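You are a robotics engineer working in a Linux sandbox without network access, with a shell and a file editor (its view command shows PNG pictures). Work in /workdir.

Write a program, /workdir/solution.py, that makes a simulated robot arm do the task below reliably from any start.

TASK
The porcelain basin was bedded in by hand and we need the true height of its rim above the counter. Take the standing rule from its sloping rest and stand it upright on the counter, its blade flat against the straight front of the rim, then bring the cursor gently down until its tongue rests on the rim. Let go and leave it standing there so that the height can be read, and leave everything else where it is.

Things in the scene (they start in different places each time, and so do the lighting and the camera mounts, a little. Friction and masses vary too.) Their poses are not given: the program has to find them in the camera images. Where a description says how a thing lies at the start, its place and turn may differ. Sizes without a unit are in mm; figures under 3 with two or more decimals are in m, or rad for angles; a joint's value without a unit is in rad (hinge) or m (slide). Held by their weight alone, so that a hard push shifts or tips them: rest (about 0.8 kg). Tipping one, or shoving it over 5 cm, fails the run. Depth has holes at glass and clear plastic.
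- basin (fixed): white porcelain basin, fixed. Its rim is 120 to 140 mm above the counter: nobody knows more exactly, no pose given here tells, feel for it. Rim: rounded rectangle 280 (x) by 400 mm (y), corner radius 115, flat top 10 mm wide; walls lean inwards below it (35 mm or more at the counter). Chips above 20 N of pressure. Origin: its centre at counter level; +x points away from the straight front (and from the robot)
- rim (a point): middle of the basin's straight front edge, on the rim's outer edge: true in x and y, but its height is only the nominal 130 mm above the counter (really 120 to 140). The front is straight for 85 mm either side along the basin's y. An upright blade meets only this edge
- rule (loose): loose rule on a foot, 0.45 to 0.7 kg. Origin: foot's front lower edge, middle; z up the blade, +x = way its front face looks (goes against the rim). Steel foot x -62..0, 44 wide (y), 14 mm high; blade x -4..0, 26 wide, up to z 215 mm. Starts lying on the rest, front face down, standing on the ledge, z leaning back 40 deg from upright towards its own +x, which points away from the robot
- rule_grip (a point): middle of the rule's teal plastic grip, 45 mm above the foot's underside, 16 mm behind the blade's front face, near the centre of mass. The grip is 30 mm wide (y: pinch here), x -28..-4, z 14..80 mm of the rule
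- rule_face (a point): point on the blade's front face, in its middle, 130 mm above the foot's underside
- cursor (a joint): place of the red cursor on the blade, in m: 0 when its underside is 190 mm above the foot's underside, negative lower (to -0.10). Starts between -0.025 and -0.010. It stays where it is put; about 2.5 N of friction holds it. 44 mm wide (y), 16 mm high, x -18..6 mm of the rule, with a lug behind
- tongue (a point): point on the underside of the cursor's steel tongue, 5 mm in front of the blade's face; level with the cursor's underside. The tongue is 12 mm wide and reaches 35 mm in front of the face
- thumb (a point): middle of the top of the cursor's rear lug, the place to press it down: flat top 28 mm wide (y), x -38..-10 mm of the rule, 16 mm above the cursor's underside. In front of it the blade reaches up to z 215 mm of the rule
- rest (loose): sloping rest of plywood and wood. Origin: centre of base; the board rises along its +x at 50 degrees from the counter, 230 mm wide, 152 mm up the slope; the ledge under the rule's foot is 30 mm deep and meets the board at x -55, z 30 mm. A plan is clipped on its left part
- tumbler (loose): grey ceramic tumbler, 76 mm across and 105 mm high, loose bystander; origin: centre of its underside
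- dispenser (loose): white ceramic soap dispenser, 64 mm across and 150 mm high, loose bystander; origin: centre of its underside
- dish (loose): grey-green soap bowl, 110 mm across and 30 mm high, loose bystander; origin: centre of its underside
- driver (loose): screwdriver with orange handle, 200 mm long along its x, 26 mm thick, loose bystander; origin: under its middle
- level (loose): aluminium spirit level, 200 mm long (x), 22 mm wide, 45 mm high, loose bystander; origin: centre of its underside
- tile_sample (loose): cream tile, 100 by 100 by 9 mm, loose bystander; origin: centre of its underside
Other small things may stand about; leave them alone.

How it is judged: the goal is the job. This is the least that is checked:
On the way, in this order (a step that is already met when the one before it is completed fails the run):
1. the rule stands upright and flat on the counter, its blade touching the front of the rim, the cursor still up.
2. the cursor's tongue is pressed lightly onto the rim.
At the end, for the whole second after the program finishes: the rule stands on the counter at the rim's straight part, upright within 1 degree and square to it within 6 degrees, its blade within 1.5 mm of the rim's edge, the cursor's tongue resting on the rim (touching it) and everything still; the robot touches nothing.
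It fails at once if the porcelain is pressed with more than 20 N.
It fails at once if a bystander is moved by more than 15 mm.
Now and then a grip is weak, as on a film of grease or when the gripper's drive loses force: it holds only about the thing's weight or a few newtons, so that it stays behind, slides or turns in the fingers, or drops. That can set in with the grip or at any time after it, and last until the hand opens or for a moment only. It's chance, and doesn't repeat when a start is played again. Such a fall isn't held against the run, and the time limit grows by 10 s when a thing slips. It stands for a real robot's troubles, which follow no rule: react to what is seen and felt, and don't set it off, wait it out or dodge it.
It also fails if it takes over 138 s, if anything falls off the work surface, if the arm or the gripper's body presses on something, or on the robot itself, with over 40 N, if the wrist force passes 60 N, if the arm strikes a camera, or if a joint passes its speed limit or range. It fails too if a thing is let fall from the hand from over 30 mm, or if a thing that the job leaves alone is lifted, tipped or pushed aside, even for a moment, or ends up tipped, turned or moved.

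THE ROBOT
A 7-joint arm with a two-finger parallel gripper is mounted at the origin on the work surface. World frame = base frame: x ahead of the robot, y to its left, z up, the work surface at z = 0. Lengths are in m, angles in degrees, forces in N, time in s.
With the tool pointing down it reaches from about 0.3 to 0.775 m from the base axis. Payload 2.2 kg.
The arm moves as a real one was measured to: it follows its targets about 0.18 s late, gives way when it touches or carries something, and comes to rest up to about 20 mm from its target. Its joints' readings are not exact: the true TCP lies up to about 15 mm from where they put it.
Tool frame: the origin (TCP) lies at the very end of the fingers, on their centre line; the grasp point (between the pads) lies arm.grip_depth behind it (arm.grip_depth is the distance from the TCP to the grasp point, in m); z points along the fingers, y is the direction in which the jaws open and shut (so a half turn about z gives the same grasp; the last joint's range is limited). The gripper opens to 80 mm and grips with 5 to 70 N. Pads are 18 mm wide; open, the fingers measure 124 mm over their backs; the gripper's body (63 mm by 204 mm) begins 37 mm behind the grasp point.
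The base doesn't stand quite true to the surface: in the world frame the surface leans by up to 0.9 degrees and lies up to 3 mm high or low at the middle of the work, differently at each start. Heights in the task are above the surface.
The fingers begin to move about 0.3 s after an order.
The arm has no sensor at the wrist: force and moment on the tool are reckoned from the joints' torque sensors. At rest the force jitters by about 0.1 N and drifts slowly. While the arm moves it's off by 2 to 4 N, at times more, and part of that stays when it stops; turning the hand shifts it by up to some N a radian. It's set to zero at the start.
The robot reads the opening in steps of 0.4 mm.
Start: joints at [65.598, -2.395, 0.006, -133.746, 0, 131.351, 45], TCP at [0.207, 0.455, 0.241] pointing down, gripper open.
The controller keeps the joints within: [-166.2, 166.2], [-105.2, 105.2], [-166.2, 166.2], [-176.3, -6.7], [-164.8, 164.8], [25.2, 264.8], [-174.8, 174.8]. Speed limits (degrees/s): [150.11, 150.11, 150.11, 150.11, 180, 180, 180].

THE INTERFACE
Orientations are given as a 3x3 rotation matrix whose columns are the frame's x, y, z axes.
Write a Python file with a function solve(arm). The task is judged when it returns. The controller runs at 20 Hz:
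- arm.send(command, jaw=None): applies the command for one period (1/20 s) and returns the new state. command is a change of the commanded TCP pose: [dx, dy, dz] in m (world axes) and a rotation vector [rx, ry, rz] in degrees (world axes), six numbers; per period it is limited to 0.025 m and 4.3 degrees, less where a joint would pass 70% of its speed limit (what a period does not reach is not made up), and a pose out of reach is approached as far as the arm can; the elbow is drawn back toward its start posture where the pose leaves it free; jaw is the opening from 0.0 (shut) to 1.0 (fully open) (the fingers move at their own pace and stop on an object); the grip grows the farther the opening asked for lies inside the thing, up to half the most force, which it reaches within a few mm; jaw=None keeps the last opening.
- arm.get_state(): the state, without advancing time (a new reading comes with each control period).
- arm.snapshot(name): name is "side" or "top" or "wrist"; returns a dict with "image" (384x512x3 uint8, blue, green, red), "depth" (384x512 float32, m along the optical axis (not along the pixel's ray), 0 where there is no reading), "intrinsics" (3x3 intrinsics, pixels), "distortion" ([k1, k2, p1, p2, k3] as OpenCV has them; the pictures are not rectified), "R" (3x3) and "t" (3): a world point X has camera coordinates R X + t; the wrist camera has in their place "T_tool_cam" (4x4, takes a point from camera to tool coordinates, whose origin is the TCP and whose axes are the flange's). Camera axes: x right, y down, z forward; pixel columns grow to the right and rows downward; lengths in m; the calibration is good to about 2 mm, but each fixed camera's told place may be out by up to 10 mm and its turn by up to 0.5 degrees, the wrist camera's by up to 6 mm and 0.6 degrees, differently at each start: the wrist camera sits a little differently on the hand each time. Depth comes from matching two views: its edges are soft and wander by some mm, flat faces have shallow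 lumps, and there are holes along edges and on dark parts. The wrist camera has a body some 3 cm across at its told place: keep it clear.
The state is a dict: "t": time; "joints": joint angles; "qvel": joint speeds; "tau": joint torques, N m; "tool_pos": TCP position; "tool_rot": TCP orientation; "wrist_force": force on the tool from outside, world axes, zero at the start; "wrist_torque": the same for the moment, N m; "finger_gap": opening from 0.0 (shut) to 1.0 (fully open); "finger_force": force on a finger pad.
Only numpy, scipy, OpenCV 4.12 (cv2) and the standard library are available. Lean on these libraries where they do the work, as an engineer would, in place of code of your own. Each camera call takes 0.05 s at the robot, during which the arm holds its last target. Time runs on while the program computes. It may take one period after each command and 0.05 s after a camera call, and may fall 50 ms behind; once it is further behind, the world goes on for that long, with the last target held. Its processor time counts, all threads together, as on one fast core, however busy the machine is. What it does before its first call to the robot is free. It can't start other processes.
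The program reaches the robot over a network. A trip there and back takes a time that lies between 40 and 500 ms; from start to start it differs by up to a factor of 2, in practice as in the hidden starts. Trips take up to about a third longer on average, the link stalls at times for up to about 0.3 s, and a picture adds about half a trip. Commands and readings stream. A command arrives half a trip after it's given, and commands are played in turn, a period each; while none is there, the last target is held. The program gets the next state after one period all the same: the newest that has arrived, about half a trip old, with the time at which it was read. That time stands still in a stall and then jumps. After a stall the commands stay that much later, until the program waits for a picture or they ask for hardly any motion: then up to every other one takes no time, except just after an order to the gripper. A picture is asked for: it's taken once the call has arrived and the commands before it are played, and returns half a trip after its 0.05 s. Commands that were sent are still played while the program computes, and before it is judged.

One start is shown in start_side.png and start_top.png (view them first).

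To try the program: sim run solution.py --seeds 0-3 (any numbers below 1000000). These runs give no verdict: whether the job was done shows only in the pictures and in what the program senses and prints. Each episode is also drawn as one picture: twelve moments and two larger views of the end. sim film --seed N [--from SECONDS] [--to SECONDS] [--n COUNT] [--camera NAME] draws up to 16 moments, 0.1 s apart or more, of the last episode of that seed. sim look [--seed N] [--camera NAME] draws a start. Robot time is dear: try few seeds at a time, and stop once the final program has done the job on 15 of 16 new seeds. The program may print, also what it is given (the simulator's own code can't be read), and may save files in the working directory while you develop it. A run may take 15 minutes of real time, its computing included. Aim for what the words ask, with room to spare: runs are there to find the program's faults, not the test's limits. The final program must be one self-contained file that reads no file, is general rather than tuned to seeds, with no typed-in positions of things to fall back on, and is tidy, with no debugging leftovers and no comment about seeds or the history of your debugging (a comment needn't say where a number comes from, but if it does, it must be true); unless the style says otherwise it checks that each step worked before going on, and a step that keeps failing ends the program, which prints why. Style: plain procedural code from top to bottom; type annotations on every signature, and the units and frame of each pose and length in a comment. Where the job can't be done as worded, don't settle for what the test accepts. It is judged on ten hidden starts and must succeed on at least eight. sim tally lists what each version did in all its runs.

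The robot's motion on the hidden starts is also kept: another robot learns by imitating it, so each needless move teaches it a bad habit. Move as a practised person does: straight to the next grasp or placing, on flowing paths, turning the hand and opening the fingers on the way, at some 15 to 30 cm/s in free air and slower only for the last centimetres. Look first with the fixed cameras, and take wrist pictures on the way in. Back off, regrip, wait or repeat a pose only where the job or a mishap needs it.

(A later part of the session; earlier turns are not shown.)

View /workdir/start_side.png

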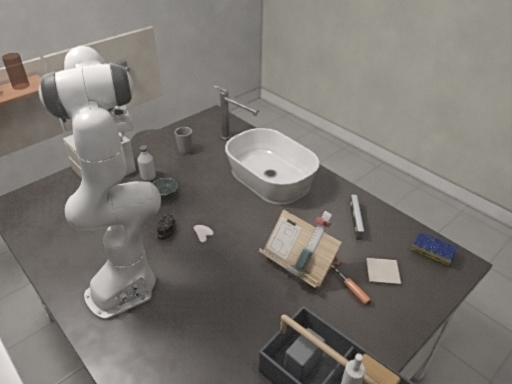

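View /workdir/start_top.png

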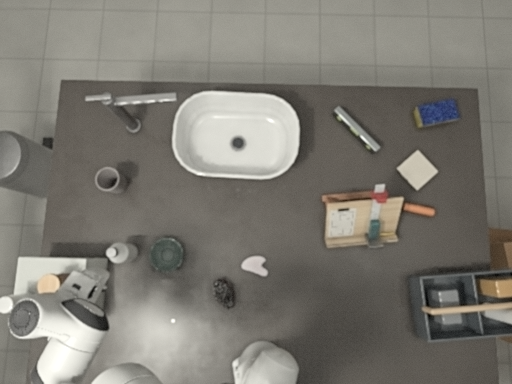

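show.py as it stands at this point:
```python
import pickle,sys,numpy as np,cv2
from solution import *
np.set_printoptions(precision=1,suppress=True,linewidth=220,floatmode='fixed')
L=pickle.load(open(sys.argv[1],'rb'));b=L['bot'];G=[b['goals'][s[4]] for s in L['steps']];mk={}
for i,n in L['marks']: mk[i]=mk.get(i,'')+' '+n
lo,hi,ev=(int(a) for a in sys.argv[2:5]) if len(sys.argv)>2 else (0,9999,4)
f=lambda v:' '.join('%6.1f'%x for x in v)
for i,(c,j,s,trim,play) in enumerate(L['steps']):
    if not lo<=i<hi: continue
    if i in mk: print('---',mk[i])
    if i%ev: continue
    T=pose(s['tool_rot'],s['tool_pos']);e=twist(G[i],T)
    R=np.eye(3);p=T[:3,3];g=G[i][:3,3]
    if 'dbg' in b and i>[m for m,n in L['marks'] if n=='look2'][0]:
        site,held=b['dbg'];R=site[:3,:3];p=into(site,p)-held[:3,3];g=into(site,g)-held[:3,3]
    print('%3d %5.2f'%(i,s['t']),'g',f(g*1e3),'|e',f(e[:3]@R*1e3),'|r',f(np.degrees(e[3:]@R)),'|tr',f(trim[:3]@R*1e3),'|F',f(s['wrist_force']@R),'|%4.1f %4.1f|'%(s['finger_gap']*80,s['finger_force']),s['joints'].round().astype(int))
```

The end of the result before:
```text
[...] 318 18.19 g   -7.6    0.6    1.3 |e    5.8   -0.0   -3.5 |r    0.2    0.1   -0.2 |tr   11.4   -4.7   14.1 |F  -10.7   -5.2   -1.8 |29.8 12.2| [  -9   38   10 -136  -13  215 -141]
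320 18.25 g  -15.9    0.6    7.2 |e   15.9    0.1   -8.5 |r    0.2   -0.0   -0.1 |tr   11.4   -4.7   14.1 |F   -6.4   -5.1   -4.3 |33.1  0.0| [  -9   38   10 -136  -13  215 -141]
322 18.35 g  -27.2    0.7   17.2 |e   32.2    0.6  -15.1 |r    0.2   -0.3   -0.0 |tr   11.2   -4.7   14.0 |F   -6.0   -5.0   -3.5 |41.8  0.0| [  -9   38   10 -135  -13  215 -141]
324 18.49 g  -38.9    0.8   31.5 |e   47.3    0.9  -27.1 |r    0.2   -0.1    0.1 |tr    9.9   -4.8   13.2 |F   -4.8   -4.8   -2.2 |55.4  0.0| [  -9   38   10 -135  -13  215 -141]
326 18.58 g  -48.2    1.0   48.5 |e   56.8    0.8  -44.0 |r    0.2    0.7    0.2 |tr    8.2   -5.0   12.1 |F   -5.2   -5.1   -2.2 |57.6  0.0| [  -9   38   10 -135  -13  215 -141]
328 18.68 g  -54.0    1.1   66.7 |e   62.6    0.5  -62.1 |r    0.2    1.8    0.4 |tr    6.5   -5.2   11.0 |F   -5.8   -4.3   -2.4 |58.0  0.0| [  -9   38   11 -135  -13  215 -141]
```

```bash
cd /workdir && python3 show.py data/r_23ade3d0.pkl 346 480 3;  python3 show.py data/r_ba3431e2.pkl 366 490 3 | cut -c1-135
```

```bash
cd /workdir && cat plan3.py kin.py | head -120
```

```text
---  look4
348 19.68 g  -35.5    1.9  169.7 |e   -7.7   -4.1  -29.3 |r   -0.2   -1.0    0.9 |tr    3.8   -4.7    9.1 |F   -6.3   -4.7   -3.2 |43.3  0.0| [ -19   14   15 -152  -23  217 -133]
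351 20.66 g  -34.2   -0.9  178.0 |e   -0.9   -0.1   -0.1 |r   -0.0   -0.0    0.0 |tr    3.4   -1.7    0.9 |F   -4.6   -4.9   -4.0 | 0.4  0.0| [ -20    8   16 -151  -28  211 -126]
354 20.81 g  -29.3   -0.4  178.5 |e   -5.8   -0.6   -0.7 |r   -0.2   -0.2    0.2 |tr    3.4   -1.7    0.9 |F   -4.7   -4.8   -3.8 | 0.4  0.0| [ -20    8   16 -151  -28  211 -126]
357 20.97 g  -21.2    0.5  178.0 |e  -13.9   -1.5   -0.2 |r   -0.4   -0.4    0.4 |tr    3.4   -1.7    0.9 |F   -4.7   -4.8   -3.9 | 0.4  0.0| [ -20    8   16 -151  -28  211 -126]
360 21.05 g  -13.6    1.3  174.6 |e  -21.5   -2.4    3.3 |r   -0.6   -0.7    0.6 |tr    3.4   -1.8    0.9 |F   -4.9   -4.8   -3.8 | 0.4  0.0| [ -20    8   16 -151  -28  211 -126]
363 21.26 g   -8.7    1.9  167.6 |e  -25.5   -2.9   10.0 |r   -0.8   -0.6    0.8 |tr    3.4   -1.7    0.9 |F   -5.3   -4.6   -3.2 | 0.4  0.0| [ -20    8   16 -151  -28  210 -126]
366 21.39 g   -7.2    2.0  161.0 |e  -22.5   -1.9   17.4 |r   -0.9   -0.4    0.8 |tr    3.3   -1.7    1.0 |F   -5.4   -5.5   -3.0 | 0.4  0.0| [ -20    8   16 -150  -28  210 -126]
369 21.55 g   -7.0    2.1  156.6 |e  -15.4   -0.1   21.3 |r   -0.6   -0.1    0.6 |tr    3.5   -1.8    1.0 |F   -4.8   -4.9   -3.5 | 0.4  0.0| [ -19    9   16 -149  -27  209 -126]
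---  slide
372 21.68 g   -6.9    2.1  152.1 |e   -8.8    2.2   23.1 |r   -0.0    0.1    0.2 |tr    3.6   -2.0    1.0 |F   -5.1   -4.4   -3.6 | 0.4  0.0| [ -18   10   16 -148  -26  208 -126]
375 21.86 g   -6.8    2.1  147.6 |e   -2.2    4.0   19.3 |r    0.5    0.4   -0.1 |tr    3.5   -2.4    1.1 |F   -5.9   -5.9   -3.2 | 0.4  0.0| [ -16   12   15 -147  -24  208 -126]
378 21.99 g   -6.6    2.1  143.1 |e   -0.6    3.7   16.6 |r    0.5    0.7   -0.1 |tr    3.5   -2.8    1.1 |F   -5.3   -4.3   -3.1 | 0.4  0.0| [ -16   13   15 -146  -23  209 -127]
381 22.15 g   -6.5    2.1  138.6 |e   -0.7    2.7   15.5 |r    0.7    0.4   -0.1 |tr    3.5   -3.2    1.1 |F   -5.0   -4.5   -3.2 | 0.4  0.0| [ -15   14   14 -146  -22  210 -128]
384 22.15 g   -6.4    2.1  134.1 |e   -0.8    2.7   20.0 |r    0.7    0.4   -0.1 |tr    3.5   -3.5    1.2 |F   -5.0   -4.5   -3.2 | 0.4  0.0| [ -15   14   14 -146  -22  210 -128]
387 22.43 g   -6.3    2.1  129.6 |e   -1.0    2.1   19.2 |r    0.7   -0.0   -0.1 |tr    3.6   -3.7    1.1 |F   -6.2   -3.6   -0.8 | 0.4  1.0| [ -15   15   14 -146  -21  211 -129]
390 22.55 g   -6.2    2.1  125.1 |e   -1.2    2.1   21.3 |r    0.6   -0.1   -0.1 |tr    3.7   -3.8    1.1 |F   -6.8   -4.9   -1.6 | 0.4  1.1| [ -14   16   13 -146  -21  212 -130]
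393 22.75 g   -6.1    2.1  120.6 |e   -1.4    2.0   21.6 |r    0.5   -0.1   -0.0 |tr    3.8   -4.0    1.1 |F   -6.1   -3.7   -1.5 | 0.4  1.0| [ -14   16   13 -146  -20  212 -131]
396 22.92 g   -5.9    2.1  116.1 |e   -1.6    2.0   21.9 |r    0.4   -0.2    0.0 |tr    3.9   -4.2    1.1 |F   -7.4   -4.3   -0.5 | 0.4  1.1| [ -13   17   13 -146  -19  213 -132]
399 23.02 g   -5.8    2.1  111.7 |e   -1.8    2.0   23.0 |r    0.4   -0.2    0.0 |tr    4.1   -4.4    1.2 |F   -7.7   -4.9   -0.8 | 0.4  1.1| [ -13   18   12 -146  -19  213 -132]
402 23.22 g   -5.7    2.1  108.4 |e   -2.0    2.0   20.2 |r    0.3   -0.1    0.1 |tr    4.2   -4.7    1.1 |F   -7.8   -3.1    0.1 | 0.4  1.1| [ -12   19   12 -146  -18  214 -133]
405 23.37 g   -5.7    2.1  105.9 |e   -2.1    2.0   18.0 |r    0.2   -0.1    0.1 |tr    4.4   -4.9    1.0 |F   -7.8   -3.7   -0.8 | 0.4  1.1| [ -12   19   12 -146  -18  215 -134]
408 23.43 g   -5.6    2.1  104.1 |e   -2.2    2.0   18.0 |r    0.2   -0.0    0.1 |tr    4.6   -5.1    1.0 |F   -7.6   -3.7   -0.7 | 0.4  1.1| [ -12   20   12 -146  -17  215 -134]
411 23.56 g   -5.6    2.1  102.8 |e   -2.2    1.9   15.3 |r    0.2    0.0    0.1 |tr    4.8   -5.2    0.9 |F   -6.6   -4.4   -1.1 | 0.4  1.1| [ -12   20   12 -146  -17  215 -134]
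414 23.78 g   -5.6    2.1  101.9 |e   -1.8    1.6    9.9 |r    0.2    0.1    0.1 |tr    4.8   -5.2    0.9 |F   -7.2   -3.9   -1.2 | 0.4  1.1| [ -11   22   11 -145  -17  216 -135]
417 23.94 g   -5.5    2.1  101.1 |e   -1.4    1.4    7.1 |r    0.2    0.1    0.1 |tr    4.8   -5.2    0.9 |F   -7.1   -2.7   -1.3 | 0.4  1.0| [ -11   22   11 -145  -16  216 -135]
420 24.06 g   -5.5    2.1  100.4 |e   -1.1    1.3    5.9 |r    0.1    0.1    0.1 |tr    4.8   -5.2    0.9 |F   -7.1   -4.4   -2.6 | 0.4  1.0| [ -11   23   11 -145  -16  216 -135]
423 24.06 g   -5.5    2.1   99.6 |e   -1.1    1.3    6.6 |r    0.1    0.1    0.1 |tr    4.8   -5.2    0.9 |F   -7.1   -4.4   -2.6 | 0.4  1.0| [ -11   23   11 -145  -16  216 -135]
426 24.39 g   -5.5    2.1   98.9 |e   -0.4    0.9    4.1 |r    0.1    0.0    0.1 |tr    4.8   -5.2    0.9 |F   -7.2   -4.8   -0.2 | 0.4  1.0| [ -11   23   11 -145  -16  217 -136]
429 24.50 g   -5.5    2.1   98.1 |e   -0.4    0.9    4.1 |r    0.1    0.0    0.1 |tr    4.8   -5.2    0.9 |F   -8.3   -3.8   -0.9 | 0.4  1.0| [ -11   23   11 -144  -16  217 -136]
432 24.62 g   -5.4    2.1   97.4 |e   -0.4    0.9    4.3 |r    0.1    0.0    0.1 |tr    4.8   -5.2    0.9 |F   -7.3   -2.9   -0.6 | 0.4  1.0| [ -11   24   11 -144  -16  217 -136]
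435 24.87 g   -5.4    2.1   96.6 |e   -0.5    0.9    4.1 |r    0.1    0.1    0.1 |tr    4.8   -5.2    0.9 |F   -8.2   -3.0   -0.9 | 0.4  1.0| [ -11   24   11 -144  -15  217 -136]
438 24.98 g   -5.4    2.1   95.9 |e   -0.5    0.9    4.3 |r    0.1    0.1    0.1 |tr    4.8   -5.2    0.9 |F   -7.7   -3.8   -1.0 | 0.4  1.0| [ -11   24   11 -144  -15  217 -136]
441 25.10 g   -5.4    2.1   95.1 |e   -0.5    0.9    4.4 |r    0.0    0.1    0.1 |tr    4.8   -5.2    0.9 |F   -7.8   -3.7   -1.5 | 0.4  1.0| [ -11   24   11 -144  -15  217 -136]
444 25.29 g   -5.4    2.1   94.4 |e   -0.6    0.9    4.2 |r    0.0    0.0    0.1 |tr    4.8   -5.2    0.9 |F   -8.1   -3.8   -0.6 | 0.4  1.3| [ -11   24   11 -144  -15  217 -136]
447 25.43 g   -5.3    2.1   93.6 |e   -0.6    0.9    4.9 |r    0.0   -0.0    0.1 |tr    4.8   -5.2    0.9 |F   -8.0   -3.6   -0.2 | 0.4  1.4| [ -11   24   11 -144  -15  218 -136]
450 25.61 g   -5.3    2.1   92.9 |e   -0.6    0.9    5.6 |r    0.0   -0.1    0.1 |tr    4.8   -5.2    0.9 |F   -8.4   -3.8    0.4 | 0.4  1.6| [ -11   24   11 -144  -15  218 -136]
453 25.77 g   -5.3    2.1   92.1 |e   -0.6    0.9    6.3 |r    0.0   -0.2    0.1 |tr    4.8   -5.2    0.9 |F   -9.0   -3.7    1.7 | 0.4  1.9| [ -11   24   11 -144  -15  218 -136]
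---  off
456 25.78 g   -5.3    2.1   93.7 |e   -0.5    0.9    4.7 |r    0.0   -0.2    0.1 |tr    4.9   -5.4    0.3 |F   -8.9   -3.6    1.9 | 0.4  1.9| [ -11   24   11 -144  -15  218 -137]
459 26.04 g   -5.8    2.1  103.6 |e   -0.0    0.9   -5.3 |r   -0.0   -0.3    0.1 |tr    5.0   -5.6   -0.6 |F   -9.4   -3.5    3.2 | 0.4  2.2| [ -11   24   11 -144  -15  218 -137]
462 26.22 g   -9.1    2.1  123.0 |e    3.3    1.0  -24.7 |r   -0.0   -0.4    0.1 |tr    5.1   -5.8   -1.4 |F  -10.2   -3.9    2.9 | 0.4  2.5| [ -11   24   11 -144  -15  218 -137]
465 26.31 g  -17.3    2.1  144.7 |e   11.5    0.9  -46.4 |r   -0.0   -0.4    0.1 |tr    5.1   -5.9   -2.2 |F  -10.5   -4.0    2.8 | 0.4  2.6| [ -11   24   11 -144  -15  218 -137]
468 26.50 g  -28.0    2.1  161.1 |e   22.2    0.9  -62.9 |r   -0.1   -0.5    0.1 |tr    5.2   -6.0   -2.9 |F  -11.5   -3.9    3.5 | 0.4  2.8| [ -11   25   11 -144  -15  218 -137]
471 26.65 g  -34.6    2.1  168.5 |e   28.8    0.9  -70.2 |r   -0.1   -0.5    0.1 |tr    5.2   -6.0   -2.5 |F  -11.4   -3.9    2.5 | 0.4  2.6| [ -11   25   11 -144  -15  218 -137]
474 26.81 g  -35.7    2.1  169.7 |e   30.6   -0.4  -68.5 |r   -0.3   -0.4    0.1 |tr    5.2   -6.1   -2.3 |F   -5.5   -4.8   -4.5 | 0.4  0.0| [ -11   24   11 -144  -15  218 -137]
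---  look5
477 26.92 g  -35.7    2.1  169.7 |e   32.6   -2.3  -58.8 |r   -0.3   -0.3    0.1 |tr    5.1   -6.1   -2.2 |F   -5.2   -5.0   -5.3 | 0.4  0.0| [ -12   22   12 -144  -16  216 -136]
366 21.39 g   -9.3   -0.5  158.0 |e  -21.6   -3.3   19.8 |r   -0.6   -0.3    0.3 |tr    3.2   -0.8    1.0 |F   -1.7    6.5    1.0 | 0.4
---  slide
369 21.57 g   -9.2   -0.5  153.6 |e  -11.9   -1.6   22.6 |r   -0.5    0.0    0.4 |tr    3.2   -0.8    1.0 |F   -0.5    5.1    0.9 | 0.4
372 21.67 g   -9.1   -0.5  149.1 |e   -7.0   -0.2   23.5 |r   -0.3    0.1    0.4 |tr    3.2   -0.8    1.1 |F   -1.7    5.8    1.5 | 0.4
375 21.87 g   -9.0   -0.5  144.6 |e   -1.9    2.4   16.0 |r    0.1    0.7    0.4 |tr    3.3   -0.9    1.2 |F   -1.4    5.9    0.5 | 0.4
378 21.97 g   -8.8   -0.5  140.1 |e   -1.2    2.9   16.2 |r    0.2    0.6    0.5 |tr    3.5   -1.2    1.4 |F   -2.0    6.0   -0.8 | 0.4
381 22.15 g   -8.7   -0.5  135.6 |e   -1.1    2.9   15.1 |r    0.4    0.4    0.4 |tr    3.5   -1.6    1.7 |F   -1.5    6.2    2.3 | 0.4
384 22.32 g   -8.6   -0.5  131.1 |e   -0.4    2.9   18.3 |r    0.5   -0.1    0.3 |tr    3.5   -2.1    2.1 |F   -2.1    5.9    3.2 | 0.4
387 22.45 g   -8.5   -0.5  126.6 |e   -0.6    2.9   20.3 |r    0.6   -0.1    0.2 |tr    3.5   -2.4    1.9 |F   -2.6    5.9    2.7 | 0.4
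390 22.62 g   -8.3   -0.5  122.1 |e   -0.8    2.8   20.4 |r    0.7   -0.2    0.1 |tr    3.4   -2.7    1.8 |F   -2.7    6.7    2.9 | 0.4
393 22.75 g   -8.2   -0.5  117.6 |e   -1.1    2.8   20.8 |r    0.7   -0.2    0.1 |tr    3.5   -2.9    1.8 |F   -1.4    6.1    2.7 | 0.4
396 22.91 g   -8.1   -0.5  113.4 |e   -1.3    2.7   20.3 |r    0.6   -0.2    0.0 |tr    3.6   -3.1    1.8 |F   -2.0    6.9    2.9 | 0.4
399 23.07 g   -8.0   -0.5  110.2 |e   -1.5    2.7   18.6 |r    0.5   -0.2    0.0 |tr    3.7   -3.4    1.8 |F   -2.7    7.9    4.0 | 0.4
402 23.21 g   -8.0   -0.5  107.8 |e   -1.7    2.7   16.6 |r    0.5   -0.1    0.1 |tr    3.9   -3.7    1.8 |F   -1.6    6.4    2.8 | 0.4
405 23.33 g   -7.9   -0.5  106.1 |e   -1.8    2.7   14.4 |r    0.4   -0.0    0.1 |tr    4.1   -4.0    1.9 |F   -3.4    6.6    3.1 | 0.4
408 23.47 g   -7.9   -0.5  104.9 |e   -1.9    2.7   11.6 |r    0.4    0.1    0.1 |tr    4.2   -4.2    1.9 |F   -2.6    7.4    3.3 | 0.4
411 23.55 g   -7.9   -0.5  104.0 |e   -2.0    2.7   10.2 |r    0.3    0.1    0.1 |tr    4.2   -4.2    1.9 |F   -3.0    7.4    2.6 | 0.4
414 23.75 g   -7.8   -0.5  103.2 |e   -1.8    2.5    6.7 |r    0.3    0.1    0.1 |tr    4.2   -4.2    1.9 |F   -3.1    6.8    2.5 | 0.4
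417 23.85 g   -7.8   -0.5  102.5 |e   -1.5    2.3    6.1 |r    0.3    0.1    0.1 |tr    4.2   -4.2    1.9 |F   -2.2    5.6    3.1 | 0.4
420 24.08 g   -7.8   -0.5  101.7 |e   -1.0    2.0    4.6 |r    0.2    0.1    0.1 |tr    4.2   -4.2    1.9 |F   -3.5    6.2    1.5 | 0.4
423 24.25 g   -7.8   -0.5  101.0 |e   -0.9    1.9    4.3 |r    0.2    0.1    0.1 |tr    4.2   -4.2    1.9 |F   -3.5    7.3    3.4 | 0.4
426 24.40 g   -7.8   -0.5  100.2 |e   -1.0    1.9    4.2 |r    0.2    0.1    0.1 |tr    4.2   -4.2    1.9 |F   -3.4    7.9    2.3 | 0.4
429 24.56 g   -7.7   -0.5   99.5 |e   -1.0    1.9    4.3 |r    0.2    0.1    0.1 |tr    4.2   -4.2    1.9 |F   -2.8    7.3    2.5 | 0.4
432 24.71 g   -7.7   -0.5   98.7 |e   -1.1    1.9    4.3 |r    0.2    0.1    0.1 |tr    4.2   -4.2    1.9 |F   -2.8    7.7    3.0 | 0.4
435 24.86 g   -7.7   -0.5   98.0 |e   -1.1    1.9    4.2 |r    0.2    0.1    0.1 |tr    4.2   -4.2    1.9 |F   -3.1    6.3    3.2 | 0.4
438 25.02 g   -7.7   -0.5   97.2 |e   -1.0    1.9    4.3 |r    0.2    0.1    0.1 |tr    4.2   -4.2    1.9 |F   -2.3    6.7    2.8 | 0.4
441 25.12 g   -7.7   -0.5   96.5 |e   -1.0    1.8    4.5 |r    0.2    0.1    0.1 |tr    4.2   -4.2    1.9 |F   -2.1    7.1    3.0 | 0.4
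444 25.24 g   -7.6   -0.5   95.7 |e   -1.0    1.9    4.7 |r    0.2    0.1    0.1 |tr    4.2   -4.2    1.9 |F   -2.8    7.6    4.0 | 0.4
447 25.43 g   -7.6   -0.5   95.0 |e   -1.0    1.9    5.4 |r    0.2   -0.0    0.1 |tr    4.2   -4.2    1.9 |F   -3.1    7.5    4.3 | 0.4
450 25.58 g   -7.6   -0.5   94.2 |e   -1.0    1.9    6.1 |r    0.2   -0.1    0.1 |tr    4.2   -4.2    1.9 |F   -3.2    7.6    4.3 | 0.4
453 25.68 g   -7.6   -0.5   93.5 |e   -1.0    1.9    6.8 |r    0.2   -0.1    0.1 |tr    4.2   -4.2    1.9 |F   -3.3    7.5    4.5 | 0.4
456 25.89 g   -7.5   -0.5   92.7 |e   -1.1    1.9    7.5 |r    0.2   -0.2    0.1 |tr    4.2   -4.2    1.9 |F   -3.9    7.8    5.0 | 0.4
459 26.06 g   -7.5   -0.5   92.0 |e   -1.1    2.0    8.2 |r    0.2   -0.3    0.1 |tr    4.2   -4.2    1.9 |F   -3.7    6.8    5.2 | 0.4
462 26.19 g   -7.5   -0.5   91.2 |e   -1.1    2.0    8.8 |r    0.2   -0.3    0.1 |tr    4.2   -4.2    1.9 |F   -4.7    7.3    5.2 | 0.4
465 26.32 g   -7.5   -0.5   90.5 |e   -1.1    2.0    9.6 |r    0.2   -0.4    0.1 |tr    4.2   -4.2    1.9 |F   -4.4    7.0    5.8 | 0.4
---  off
468 26.52 g   -7.5   -0.5   92.0 |e   -1.1    2.0    8.0 |r    0.2   -0.5    0.1 |tr    4.4   -4.6    0.6 |F   -5.0    6.8    5.7 | 0.4
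471 26.65 g   -7.9   -0.5  101.2 |e   -0.7    2.0   -1.2 |r    0.2   -0.5    0.1 |tr    4.7   -5.1   -1.0 |F   -5.5    6.6    6.7 | 0.4
474 26.76 g  -10.3   -0.6  119.2 |e    1.7    2.2  -19.3 |r    0.2   -0.6    0.1 |tr    4.8   -5.5   -2.3 |F   -5.9    6.5    6.9 | 0.4
477 26.95 g  -16.6   -0.9  139.8 |e    8.0    2.4  -39.9 |r    0.2   -0.7    0.1 |tr    5.0   -5.7   -3.4 |F   -6.3    6.5    7.1 | 0.4
480 27.05 g  -26.4   -1.4  157.3 |e   17.8    2.9  -57.5 |r    0.2   -0.7    0.1 |tr    5.1   -5.8   -4.4 |F   -6.5    6.9    7.6 | 0.4
483 27.25 g  -34.4   -1.8  166.8 |e   25.9    3.2  -66.6 |r    0.1   -0.7    0.1 |tr    5.1   -5.9   -4.8 |F   -4.9    6.7    4.0 | 0.4
486 27.38 g  -36.9   -1.9  169.2 |e   28.7    2.7  -67.2 |r    0.1   -0.3    0.1 |tr    5.1   -6.0   -4.1 |F   -1.2    7.4   -1.5 | 0.4
---  look5
489 27.57 g  -36.9   -1.9  169.2 |e   31.7   -1.3  -49.1 |r   -0.2    0.1   -0.2 |tr    5.1   -6.0   -4.0 |F   -0.7    6.9    0.3 | 0.4
```

```text
import numpy as np,sys,pickle
from kin import A,D,AL,Q0,fk
import solution as so
from solution import pose,shifted,twist,twisted,X,Y,Z,Rotation,hand_on,upright,facing_out,azimuth_of,into,out_of
from multiprocessing import Pool
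np.set_printoptions(precision=2,suppress=True,linewidth=220)
VL=np.radians([150.11]*4+[180]*3)*0.7*0.05
LIM=np.radians(-174.8);c_=np.sqrt(.5);TE=np.array([[c_,c_,0,0],[-c_,c_,0,0],[0,0,1,0.2192],[0,0,0,1]])
def bfk(q):
    n=len(q);T=np.tile(np.eye(4),(n,1,1));Zs=[];Os=[]
    for j in range(7):
        ca,sa,c,s=np.cos(AL[j]),np.sin(AL[j]),np.cos(q[:,j]),np.sin(q[:,j]);M=np.zeros((n,4,4))
        M[:,0,0]=c;M[:,0,1]=-s;M[:,0,3]=A[j];M[:,1,0]=s*ca;M[:,1,1]=c*ca;M[:,1,2]=-sa;M[:,1,3]=-D[j]*sa;M[:,2,0]=s*sa;M[:,2,1]=c*sa;M[:,2,2]=ca;M[:,2,3]=D[j]*ca;M[:,3,3]=1
        T=T@M;Zs.append(T[:,:3,2]);Os.append(T[:,:3,3])
    E=T@TE;Zs=np.stack(Zs,1);Os=np.stack(Os,1)
    return E,np.concatenate([np.cross(Zs,E[:,None,:3,3]-Os),Zs],2).transpose(0,2,1)
def brun(q,P,w):
    n=max(map(len,P));P=np.array([p+[p[-1]]*(n-len(p)) for p in P]);out=[q]
    for i in range(n):
        q1=q.copy()
        for it in range(2):
            E,J=bfk(q1);M=P[:,i,:3,:3]@E[:,:3,:3].transpose(0,2,1)
            e=np.c_[P[:,i,:3,3]-E[:,:3,3],(M[:,2,1]-M[:,1,2])/2,(M[:,0,2]-M[:,2,0])/2,(M[:,1,0]-M[:,0,1])/2]
            Jt=J.transpose(0,2,1);Jp=Jt@np.linalg.inv(J@Jt+1e-5*np.eye(6));q1=q1+(Jp@e[...,None])[...,0]
            if it==0: q1=q1+((np.eye(7)-Jp@J)@(w*(Q0-q))[...,None])[...,0]
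            lim=q1[:,6]<LIM
            if lim.any():
                nv=(np.eye(7)-Jp@J)[:,:,6];q1[lim]+=(nv/np.maximum(nv[:,6:],1e-4)*(LIM-q1[:,6:]))[lim]
        q=q1;out.append(q)
    return np.array(out).transpose(1,0,2)
def path(start,guides,v,ramp=.6): return so.path({'goals':[start]},guides,v,ramp)
GR=hand_on(so.GRASP_POINT,so.GRASP_PITCH,-.0088*Z)
def rot(T,axis,ang): return twisted(T,np.r_[0,0,0,axis*ang])
def scenes(n,seed=3):
    rng=np.random.default_rng(seed);S=[]
    for i in range(n):
        g=np.array([rng.uniform(.32,.44),rng.uniform(-.37,-.22)]);g*=max(1,.42/np.linalg.norm(g));rel=rng.uniform(0,40);yaw=np.arctan2(g[1],g[0])+np.radians(rel)
        rule=pose(Rotation.from_euler('ZY',[yaw,np.radians(40)]).as_matrix(),np.r_[g,.03]);rule[:2,3]-=rule[:2,:3]@[-.028,0,.055]
        b=np.array([rng.uniform(.67,.77),rng.uniform(.03,.2),0]);by=np.radians(rng.uniform(-5,19));f=np.array([np.cos(by),np.sin(by),0]);site=upright(f,Z,b-.14*f)
        w=np.array([(0,1,1,1,1,1,0),(0,0,1,0,1,0,0)][i%2])*rng.uniform(.025,.05)
        S.append(dict(rule=rule,site=site,w=w,rel=rel))
    return S
def approach(S):
    st=fk(Q0)[0];P=[]
    for s in S:
        g=s['rule']@GR;above=s['rule']@shifted(GR,-0.07*GR[:3,2]+0.012*GR[:3,0]);a=azimuth_of(g)
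        above=rot(above,-Z,np.radians(max(0,s['rel']-LK)));g=rot(g(a,1,0),np.radians(max(0,s['rel']-GK))/2.5*SG)
        mid=twisted(st,.6*twist(st,above));mid[:3,3]=about_base((azimuth_of(st)+a)/2,.47,.24)
        p=path(st,[mid,shifted(above,.11*Z),above],.28);P.append(p+[above]*3+path(above,[shifted(g,.04*Z),g],.12,.5)+[g]*25);s['g']=g
    Q=brun(np.tile(Q0,(len(S),1)),P,np.array([s['w'] for s in S]))
    for s,q,p in zip(S,Q,P): s['q']=q[len(p)];s['qa']=q[:len(p)]
SG=-1;LK=20;GK=30
RP=np.array([[x,y,z] for x,z in((0,0),(-.062,0),(0,.05),(0,.1),(0,.13),(0,.16),(.035,.165),(.02,.165)) for y in(-.022,.022)])
def carry(s,x):
    h1,d2,z2,p2,m2,f3,r3,z3,p3,ze=x;g=s['g'];end=s['site']@shifted(GR,np.array([-.05,0,ze]))
    c2=shifted(g,z2*Z+d2*s['rule'][:3,1]);o=facing_out(azimuth_of(c2),np.radians(p2),0,0);c2[:3,:3]=twisted(g,m2*twist(g,o))[:3,:3]
    a=azimuth_of(c2)*(1-f3)+azimuth_of(end)*f3
    return path(g,[shifted(g,h1*Z),c2,facing_out(a,np.radians(p3),np.hypot(*end[:2,3])+r3,z3),end],.25)
def clear(s,P):
    pts=np.array([out_of(T@np.linalg.inv(GR),RP) for T in P]);far=np.array([np.linalg.norm(T[:3,3]-P[0][:3,3])>.07 for T in P]);pts=pts[far].reshape(-1,3)
    l=into(s['rule'],pts);flat=into(upright(s['rule'][:3,2],Z,s['rule'][:3,3]),pts)
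    dr=np.max([-l[:,0]-.008,abs(l[:,1]-.03)-.125,pts[:,2]-.155,flat[:,0]-.14],0)
    dl=np.max([abs(l[:,1]-.03)-.125,pts[:,2]-.055],0);l=into(s['site'],pts)
    return min(dr.min(),dl.min()),np.maximum(-l[:,0],l[:,2]-.14).min(),pts[:,2].min()
def ev(x,full=False):
    P=[carry(s,x) for s in S];C=np.array([clear(s,p) for s,p in zip(S,P)]);T=np.mean([len(p) for p in P])/20
    P=[p+[p[-1]]*3+path(p[-1],[s['site']@GR],.1) for s,p in zip(S,P)]
    Q=brun(np.array([s['q'] for s in S]),P,np.array([s['w'] for s in S]));d=abs(np.diff(Q,axis=1))
    tr=np.degrees(d[:,:,[0,2,4,6]].sum((1,2)));sp=(d/VL).max((1,2));q7=np.degrees(-Q[:,:,6].min(1));q4=np.degrees(-Q[:,:,3].min())
    cost=tr.mean()+.5*tr.max()+200*np.maximum(sp-.6,0).mean()+100*max(sp.max()-.7,0)+10*max(0,q4-170)+2e4*np.maximum([.022,.04,.035]-C.min(0),0).sum()+40*T
    if full: print('travel',tr.mean(),tr.max(),'speed',sp.mean(),sp.max(),'q7',q7.max(),'q4',q4,'q5',np.degrees(abs(Q[:,:,4]).max()),'clear',C.min(0)*1000,'T',T)
    return cost
if __name__=='__main__':
    S=scenes(48)
    for LK,GK in ((20,99),(15,99),(15,30),(20,30),(20,99)):
        approach(S);print(LK,GK,[(round(s['rel']),round(np.degrees(s['q'][6])),round(float((abs(np.diff(s['qa'],axis=0))/VL)[-52:].max()),2)) for s in S if s['rel']>28],max((abs(np.diff(s['qa'],axis=0))/VL).max() for s in S))
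    rng=np.random.default_rng(0)
    for m in ([0.12, 0.25, 0.11, 85, 0.5, 1.05, -0.06, 0.07, 71, 0.057],[.08,.2,.08,90,.5,1,0,.09,80,.06]):
        m=np.array(m);sd=np.array([.02,.04,.02,8,.25,.15,.03,.02,8,.01])
        with Pool(4) as p:
            for it in range(20):
                Xs=m+sd*rng.standard_normal((48,10));Xs[:,9]=np.clip(Xs[:,9],.04,.07);Xs[:,0]=np.maximum(Xs[:,0],.05);c=np.array(p.map(ev,Xs));e=Xs[np.argsort(c)[:8]];m=e.mean(0);sd=.65*sd+.45*e.std(0)
        print(m.round(3).tolist(),ev(m,True))
import numpy as np
from scipy.spatial.transform import Rotation as Ro
A=[0,0,0,0.0825,-0.0825,0,0.088];D=[0.333,0,0.316,0,0.384,0,0];AL=np.radians([0,-90,90,90,-90,90,90])
def fk(q,allf=False):
    T=np.eye(4);F=[]
    for a,d,al,t in zip(A,D,AL,q):
        ca,sa,c,s=np.cos(al),np.sin(al),np.cos(t),np.sin(t)
        T=T@np.array([[c,-s,0,a],[s*ca,c*ca,-sa,-d*sa],[s*sa,c*sa,ca,d*ca],[0,0,0,1]]);F.append(T)
    c=np.sqrt(.5);E=T@np.array([[c,c,0,0],[-c,c,0,0],[0,0,1,0.107+0.1122],[0,0,0,1]])
    Z=np.array([f[:3,2] for f in F]);O=np.array([f[:3,3] for f in F])
    J=np.vstack([np.cross(Z,E[:3,3]-O).T,Z.T])
    return (E,J,F) if allf else (E,J)
Q0=np.radians([65.598,-2.395,0.006,-133.746,0,131.351,45])
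```

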